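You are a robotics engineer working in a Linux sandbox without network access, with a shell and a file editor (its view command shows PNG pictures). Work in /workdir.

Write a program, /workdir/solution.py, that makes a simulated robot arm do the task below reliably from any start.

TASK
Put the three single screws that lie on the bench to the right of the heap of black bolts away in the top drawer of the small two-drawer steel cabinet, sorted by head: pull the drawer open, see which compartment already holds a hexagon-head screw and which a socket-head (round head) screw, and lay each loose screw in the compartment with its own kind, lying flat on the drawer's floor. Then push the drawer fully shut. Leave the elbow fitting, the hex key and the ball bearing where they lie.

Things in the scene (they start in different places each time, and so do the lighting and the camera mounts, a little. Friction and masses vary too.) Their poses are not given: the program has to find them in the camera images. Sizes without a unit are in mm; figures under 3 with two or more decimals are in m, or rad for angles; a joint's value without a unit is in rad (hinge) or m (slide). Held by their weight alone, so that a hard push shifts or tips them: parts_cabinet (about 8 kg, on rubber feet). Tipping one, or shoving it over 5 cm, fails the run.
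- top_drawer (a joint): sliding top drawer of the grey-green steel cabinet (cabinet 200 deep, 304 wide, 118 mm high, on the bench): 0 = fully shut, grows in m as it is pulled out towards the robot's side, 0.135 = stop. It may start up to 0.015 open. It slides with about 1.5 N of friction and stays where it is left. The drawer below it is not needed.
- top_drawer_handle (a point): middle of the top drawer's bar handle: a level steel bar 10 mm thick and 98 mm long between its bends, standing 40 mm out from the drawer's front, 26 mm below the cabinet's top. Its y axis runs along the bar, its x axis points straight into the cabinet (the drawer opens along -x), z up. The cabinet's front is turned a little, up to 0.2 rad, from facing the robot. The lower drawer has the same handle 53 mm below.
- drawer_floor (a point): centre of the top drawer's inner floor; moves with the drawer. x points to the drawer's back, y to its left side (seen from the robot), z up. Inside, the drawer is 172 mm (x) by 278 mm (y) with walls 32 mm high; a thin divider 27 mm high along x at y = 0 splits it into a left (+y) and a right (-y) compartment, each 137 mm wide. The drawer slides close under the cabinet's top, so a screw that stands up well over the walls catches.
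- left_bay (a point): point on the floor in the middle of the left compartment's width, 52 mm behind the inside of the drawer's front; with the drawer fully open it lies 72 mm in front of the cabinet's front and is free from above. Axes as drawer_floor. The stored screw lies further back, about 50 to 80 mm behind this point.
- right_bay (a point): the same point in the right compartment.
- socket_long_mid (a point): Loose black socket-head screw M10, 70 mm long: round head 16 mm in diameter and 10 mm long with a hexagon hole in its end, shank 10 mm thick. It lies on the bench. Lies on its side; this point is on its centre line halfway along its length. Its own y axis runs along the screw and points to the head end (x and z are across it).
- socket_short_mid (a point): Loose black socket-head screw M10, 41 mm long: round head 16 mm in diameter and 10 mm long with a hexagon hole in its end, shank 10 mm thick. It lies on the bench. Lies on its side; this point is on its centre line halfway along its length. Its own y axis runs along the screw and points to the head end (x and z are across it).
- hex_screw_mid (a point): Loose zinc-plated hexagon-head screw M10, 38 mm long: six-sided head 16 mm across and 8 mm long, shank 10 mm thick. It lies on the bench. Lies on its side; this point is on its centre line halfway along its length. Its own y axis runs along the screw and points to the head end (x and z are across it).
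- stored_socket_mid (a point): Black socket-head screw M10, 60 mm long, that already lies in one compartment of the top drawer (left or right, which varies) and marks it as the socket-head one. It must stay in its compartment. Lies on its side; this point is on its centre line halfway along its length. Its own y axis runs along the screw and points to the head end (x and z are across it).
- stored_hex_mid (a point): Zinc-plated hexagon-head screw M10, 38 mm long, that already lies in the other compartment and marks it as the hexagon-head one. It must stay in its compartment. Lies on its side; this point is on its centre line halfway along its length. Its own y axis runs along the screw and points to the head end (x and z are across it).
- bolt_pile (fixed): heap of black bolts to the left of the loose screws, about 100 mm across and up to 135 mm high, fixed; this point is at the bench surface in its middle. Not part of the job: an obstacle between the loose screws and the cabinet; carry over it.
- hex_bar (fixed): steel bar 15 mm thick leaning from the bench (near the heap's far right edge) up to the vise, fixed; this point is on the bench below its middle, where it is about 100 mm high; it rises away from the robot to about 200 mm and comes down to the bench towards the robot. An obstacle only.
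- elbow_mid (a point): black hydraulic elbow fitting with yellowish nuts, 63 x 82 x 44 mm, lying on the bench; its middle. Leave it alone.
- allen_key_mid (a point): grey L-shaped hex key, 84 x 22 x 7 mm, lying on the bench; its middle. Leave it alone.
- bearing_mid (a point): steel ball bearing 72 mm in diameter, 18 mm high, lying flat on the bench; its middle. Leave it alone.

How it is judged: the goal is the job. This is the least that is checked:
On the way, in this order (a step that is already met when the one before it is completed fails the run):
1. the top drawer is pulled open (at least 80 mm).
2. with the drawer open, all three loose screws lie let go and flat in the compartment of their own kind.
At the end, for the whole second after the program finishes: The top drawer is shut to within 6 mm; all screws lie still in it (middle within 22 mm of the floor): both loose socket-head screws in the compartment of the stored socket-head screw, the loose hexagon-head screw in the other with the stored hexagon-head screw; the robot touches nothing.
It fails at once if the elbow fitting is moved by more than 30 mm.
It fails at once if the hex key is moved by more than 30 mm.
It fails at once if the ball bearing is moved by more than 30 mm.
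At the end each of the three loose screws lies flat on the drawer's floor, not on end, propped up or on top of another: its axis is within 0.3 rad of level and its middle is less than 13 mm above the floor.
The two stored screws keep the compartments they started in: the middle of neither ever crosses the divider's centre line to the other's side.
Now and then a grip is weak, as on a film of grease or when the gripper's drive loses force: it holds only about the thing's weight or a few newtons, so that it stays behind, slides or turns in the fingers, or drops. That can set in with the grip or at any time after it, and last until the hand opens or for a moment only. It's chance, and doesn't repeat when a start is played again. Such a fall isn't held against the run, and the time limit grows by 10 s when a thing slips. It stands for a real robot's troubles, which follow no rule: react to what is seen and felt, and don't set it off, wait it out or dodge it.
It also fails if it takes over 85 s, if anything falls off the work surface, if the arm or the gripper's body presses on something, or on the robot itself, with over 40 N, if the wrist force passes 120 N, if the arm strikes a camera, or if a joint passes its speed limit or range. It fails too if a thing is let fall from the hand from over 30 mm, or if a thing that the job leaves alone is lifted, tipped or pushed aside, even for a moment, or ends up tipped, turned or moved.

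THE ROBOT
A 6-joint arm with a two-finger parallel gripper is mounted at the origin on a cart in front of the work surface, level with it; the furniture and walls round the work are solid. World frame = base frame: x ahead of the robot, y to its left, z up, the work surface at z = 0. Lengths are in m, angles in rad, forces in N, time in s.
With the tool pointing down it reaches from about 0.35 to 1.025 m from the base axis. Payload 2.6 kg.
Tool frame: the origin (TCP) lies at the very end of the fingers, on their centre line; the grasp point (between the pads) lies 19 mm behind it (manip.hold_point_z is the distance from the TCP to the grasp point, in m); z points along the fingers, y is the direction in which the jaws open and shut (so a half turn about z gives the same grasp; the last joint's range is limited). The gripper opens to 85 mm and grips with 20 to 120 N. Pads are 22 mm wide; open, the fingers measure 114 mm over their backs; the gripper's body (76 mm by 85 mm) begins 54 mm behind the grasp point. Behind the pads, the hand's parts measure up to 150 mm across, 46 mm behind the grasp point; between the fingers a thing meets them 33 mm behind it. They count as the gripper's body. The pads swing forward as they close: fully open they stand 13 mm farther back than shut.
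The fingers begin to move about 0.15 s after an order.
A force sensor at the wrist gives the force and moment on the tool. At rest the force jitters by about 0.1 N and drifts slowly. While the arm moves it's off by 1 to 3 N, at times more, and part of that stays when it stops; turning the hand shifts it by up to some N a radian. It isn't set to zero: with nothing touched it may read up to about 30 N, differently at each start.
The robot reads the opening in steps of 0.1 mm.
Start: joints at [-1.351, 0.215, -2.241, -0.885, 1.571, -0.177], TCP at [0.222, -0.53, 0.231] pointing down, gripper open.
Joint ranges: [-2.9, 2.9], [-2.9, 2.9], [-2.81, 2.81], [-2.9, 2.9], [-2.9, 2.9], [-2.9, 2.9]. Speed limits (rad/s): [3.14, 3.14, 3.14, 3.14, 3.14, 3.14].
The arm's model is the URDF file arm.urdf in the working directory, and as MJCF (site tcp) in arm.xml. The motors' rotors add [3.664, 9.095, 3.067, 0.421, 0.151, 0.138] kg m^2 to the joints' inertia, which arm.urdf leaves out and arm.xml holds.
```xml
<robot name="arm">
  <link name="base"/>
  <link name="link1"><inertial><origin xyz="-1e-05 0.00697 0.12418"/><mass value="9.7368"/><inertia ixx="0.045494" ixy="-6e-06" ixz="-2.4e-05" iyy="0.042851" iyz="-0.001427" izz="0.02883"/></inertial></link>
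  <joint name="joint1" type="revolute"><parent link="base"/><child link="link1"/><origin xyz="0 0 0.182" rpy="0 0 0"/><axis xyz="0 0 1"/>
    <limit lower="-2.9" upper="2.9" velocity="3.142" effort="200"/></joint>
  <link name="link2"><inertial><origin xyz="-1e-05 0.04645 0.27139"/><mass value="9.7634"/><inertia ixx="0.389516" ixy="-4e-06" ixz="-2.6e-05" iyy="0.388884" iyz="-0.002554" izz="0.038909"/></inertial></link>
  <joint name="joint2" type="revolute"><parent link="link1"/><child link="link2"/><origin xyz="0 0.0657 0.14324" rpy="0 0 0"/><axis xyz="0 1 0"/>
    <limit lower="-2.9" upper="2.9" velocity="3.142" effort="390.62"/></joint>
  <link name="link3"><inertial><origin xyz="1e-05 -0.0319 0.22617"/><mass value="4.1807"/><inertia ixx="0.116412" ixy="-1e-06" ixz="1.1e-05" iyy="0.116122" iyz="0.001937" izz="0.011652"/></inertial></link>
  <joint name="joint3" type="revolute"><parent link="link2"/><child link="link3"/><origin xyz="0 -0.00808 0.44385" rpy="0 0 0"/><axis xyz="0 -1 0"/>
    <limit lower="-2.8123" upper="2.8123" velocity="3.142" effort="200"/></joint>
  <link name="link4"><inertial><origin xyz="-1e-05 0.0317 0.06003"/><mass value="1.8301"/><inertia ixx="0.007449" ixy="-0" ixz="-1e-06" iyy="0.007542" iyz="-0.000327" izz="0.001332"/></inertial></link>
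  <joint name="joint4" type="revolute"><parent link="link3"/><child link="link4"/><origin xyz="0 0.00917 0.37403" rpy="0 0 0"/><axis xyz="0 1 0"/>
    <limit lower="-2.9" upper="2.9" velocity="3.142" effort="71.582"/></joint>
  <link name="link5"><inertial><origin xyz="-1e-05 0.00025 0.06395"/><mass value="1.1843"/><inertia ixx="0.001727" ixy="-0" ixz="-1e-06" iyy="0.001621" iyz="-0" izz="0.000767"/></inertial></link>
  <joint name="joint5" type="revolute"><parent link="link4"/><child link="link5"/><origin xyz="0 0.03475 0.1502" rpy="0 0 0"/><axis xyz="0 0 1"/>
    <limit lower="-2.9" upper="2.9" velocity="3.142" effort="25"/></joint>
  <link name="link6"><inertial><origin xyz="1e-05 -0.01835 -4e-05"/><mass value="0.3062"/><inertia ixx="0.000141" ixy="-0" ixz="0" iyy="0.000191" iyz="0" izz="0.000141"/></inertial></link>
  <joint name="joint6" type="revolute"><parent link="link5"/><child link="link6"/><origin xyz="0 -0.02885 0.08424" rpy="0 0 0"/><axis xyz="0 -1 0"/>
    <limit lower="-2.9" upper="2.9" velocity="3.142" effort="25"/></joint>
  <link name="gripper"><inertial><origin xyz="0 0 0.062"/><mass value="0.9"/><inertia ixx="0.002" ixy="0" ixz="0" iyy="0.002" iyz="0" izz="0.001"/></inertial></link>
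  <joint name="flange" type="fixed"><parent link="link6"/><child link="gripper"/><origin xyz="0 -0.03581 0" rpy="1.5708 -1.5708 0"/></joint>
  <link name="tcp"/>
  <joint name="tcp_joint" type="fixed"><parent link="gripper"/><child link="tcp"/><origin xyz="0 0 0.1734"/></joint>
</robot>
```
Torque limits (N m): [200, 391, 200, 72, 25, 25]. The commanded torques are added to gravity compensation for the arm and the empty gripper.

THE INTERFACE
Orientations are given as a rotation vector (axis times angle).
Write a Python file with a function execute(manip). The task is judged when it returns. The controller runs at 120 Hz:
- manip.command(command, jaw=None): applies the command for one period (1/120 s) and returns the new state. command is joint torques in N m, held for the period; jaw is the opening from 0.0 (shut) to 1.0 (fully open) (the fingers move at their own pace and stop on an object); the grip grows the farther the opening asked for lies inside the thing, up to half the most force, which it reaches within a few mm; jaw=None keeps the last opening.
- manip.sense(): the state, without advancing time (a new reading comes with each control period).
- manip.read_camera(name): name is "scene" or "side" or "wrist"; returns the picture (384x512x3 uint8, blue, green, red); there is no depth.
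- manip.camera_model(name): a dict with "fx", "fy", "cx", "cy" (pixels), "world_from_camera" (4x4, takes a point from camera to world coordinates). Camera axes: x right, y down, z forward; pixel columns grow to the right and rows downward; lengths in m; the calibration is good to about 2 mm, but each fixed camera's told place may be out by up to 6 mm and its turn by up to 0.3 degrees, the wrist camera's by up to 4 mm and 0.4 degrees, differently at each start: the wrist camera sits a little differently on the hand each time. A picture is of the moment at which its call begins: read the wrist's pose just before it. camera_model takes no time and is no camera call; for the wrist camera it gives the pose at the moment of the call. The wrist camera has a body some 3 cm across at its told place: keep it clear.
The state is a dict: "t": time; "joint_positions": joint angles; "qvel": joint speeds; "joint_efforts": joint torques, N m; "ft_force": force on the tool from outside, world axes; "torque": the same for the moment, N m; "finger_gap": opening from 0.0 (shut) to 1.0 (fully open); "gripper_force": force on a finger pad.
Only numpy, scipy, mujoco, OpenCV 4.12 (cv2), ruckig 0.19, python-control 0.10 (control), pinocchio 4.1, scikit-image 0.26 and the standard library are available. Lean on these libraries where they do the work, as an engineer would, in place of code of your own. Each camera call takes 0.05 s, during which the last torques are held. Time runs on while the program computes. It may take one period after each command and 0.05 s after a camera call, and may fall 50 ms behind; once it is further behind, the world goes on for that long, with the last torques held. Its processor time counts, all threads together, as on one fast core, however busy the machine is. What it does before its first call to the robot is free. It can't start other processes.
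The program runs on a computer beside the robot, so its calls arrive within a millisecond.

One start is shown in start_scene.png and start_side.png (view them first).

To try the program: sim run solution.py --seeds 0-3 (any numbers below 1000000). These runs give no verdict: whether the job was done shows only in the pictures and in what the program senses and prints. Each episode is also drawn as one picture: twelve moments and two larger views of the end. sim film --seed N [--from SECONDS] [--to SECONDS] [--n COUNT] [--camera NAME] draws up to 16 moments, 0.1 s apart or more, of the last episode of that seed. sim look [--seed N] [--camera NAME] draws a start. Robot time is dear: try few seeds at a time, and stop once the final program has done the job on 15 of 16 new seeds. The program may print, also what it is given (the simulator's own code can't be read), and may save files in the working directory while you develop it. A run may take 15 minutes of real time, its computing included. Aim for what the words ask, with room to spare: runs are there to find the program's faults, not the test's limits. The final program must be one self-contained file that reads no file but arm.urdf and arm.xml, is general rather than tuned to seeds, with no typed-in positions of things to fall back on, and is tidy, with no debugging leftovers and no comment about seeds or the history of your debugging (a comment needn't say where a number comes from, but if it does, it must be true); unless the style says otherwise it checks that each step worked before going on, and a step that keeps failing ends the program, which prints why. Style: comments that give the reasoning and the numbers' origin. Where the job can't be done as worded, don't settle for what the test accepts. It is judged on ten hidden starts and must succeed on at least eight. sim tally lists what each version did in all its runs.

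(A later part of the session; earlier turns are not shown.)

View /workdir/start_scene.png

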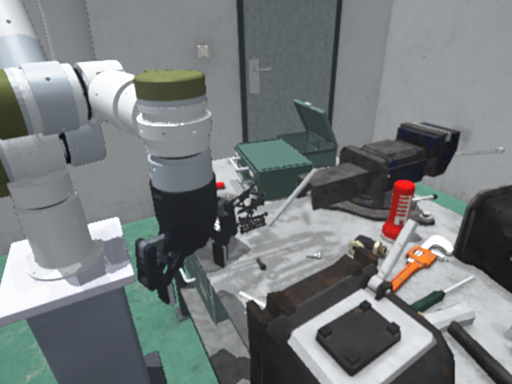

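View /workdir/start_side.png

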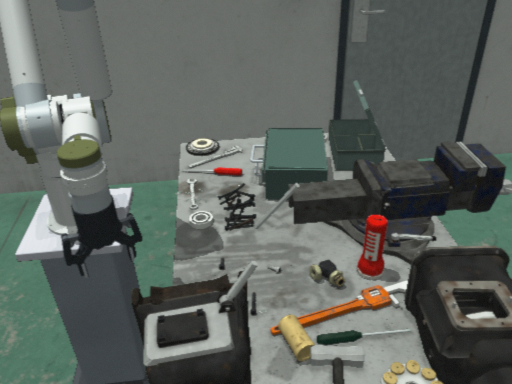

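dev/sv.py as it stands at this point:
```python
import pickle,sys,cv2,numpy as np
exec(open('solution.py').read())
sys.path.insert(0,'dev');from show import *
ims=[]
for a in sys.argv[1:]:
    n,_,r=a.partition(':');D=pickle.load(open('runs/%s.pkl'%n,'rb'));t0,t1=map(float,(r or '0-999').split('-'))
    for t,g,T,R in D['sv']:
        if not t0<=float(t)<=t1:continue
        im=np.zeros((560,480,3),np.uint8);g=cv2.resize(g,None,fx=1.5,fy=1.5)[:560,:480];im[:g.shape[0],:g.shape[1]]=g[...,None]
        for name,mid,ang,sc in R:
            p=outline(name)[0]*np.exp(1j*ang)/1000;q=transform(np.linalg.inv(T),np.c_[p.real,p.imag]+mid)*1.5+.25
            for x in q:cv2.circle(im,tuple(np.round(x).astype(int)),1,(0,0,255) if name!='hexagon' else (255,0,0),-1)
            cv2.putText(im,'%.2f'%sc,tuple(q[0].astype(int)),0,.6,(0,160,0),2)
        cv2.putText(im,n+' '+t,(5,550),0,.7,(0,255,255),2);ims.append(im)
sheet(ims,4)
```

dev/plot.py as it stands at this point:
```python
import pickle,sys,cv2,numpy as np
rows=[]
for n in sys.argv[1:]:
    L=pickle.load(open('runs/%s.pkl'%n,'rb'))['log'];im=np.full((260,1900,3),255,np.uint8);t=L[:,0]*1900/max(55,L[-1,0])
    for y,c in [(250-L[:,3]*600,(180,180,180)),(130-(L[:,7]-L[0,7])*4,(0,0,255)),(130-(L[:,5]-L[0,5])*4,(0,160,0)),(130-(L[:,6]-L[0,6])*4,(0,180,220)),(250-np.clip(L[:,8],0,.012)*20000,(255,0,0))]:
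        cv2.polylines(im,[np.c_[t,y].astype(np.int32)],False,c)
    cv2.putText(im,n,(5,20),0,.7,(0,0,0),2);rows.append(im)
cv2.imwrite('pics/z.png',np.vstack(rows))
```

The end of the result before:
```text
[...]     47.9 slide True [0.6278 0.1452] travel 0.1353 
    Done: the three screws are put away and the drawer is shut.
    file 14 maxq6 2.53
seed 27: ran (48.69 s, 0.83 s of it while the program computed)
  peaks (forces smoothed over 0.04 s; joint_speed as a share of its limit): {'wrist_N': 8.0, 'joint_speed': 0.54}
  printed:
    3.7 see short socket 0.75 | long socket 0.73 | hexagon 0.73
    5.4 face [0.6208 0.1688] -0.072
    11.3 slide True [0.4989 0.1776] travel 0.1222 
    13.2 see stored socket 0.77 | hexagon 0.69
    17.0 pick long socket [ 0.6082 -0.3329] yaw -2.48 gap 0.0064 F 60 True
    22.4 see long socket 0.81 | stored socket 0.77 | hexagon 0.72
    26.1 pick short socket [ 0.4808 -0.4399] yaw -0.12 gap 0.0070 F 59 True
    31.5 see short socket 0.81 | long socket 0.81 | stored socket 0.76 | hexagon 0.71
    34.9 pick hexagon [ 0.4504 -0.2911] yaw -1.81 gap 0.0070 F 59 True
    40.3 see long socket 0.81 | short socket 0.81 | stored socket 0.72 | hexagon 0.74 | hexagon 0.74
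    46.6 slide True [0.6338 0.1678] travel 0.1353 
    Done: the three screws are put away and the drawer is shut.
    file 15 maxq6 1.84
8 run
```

```bash
cd /workdir; python dev/sv.py 8:22-23 13:22-23 13:0-14 11:0-5 11:40-99 12:0-5 14:22-23 14:41-99 8:0-5; cp pics/z.png pics/y.png; python dev/plot.py 9 10 11
```

View /workdir/pics/y.png

View /workdir/pics/z.png

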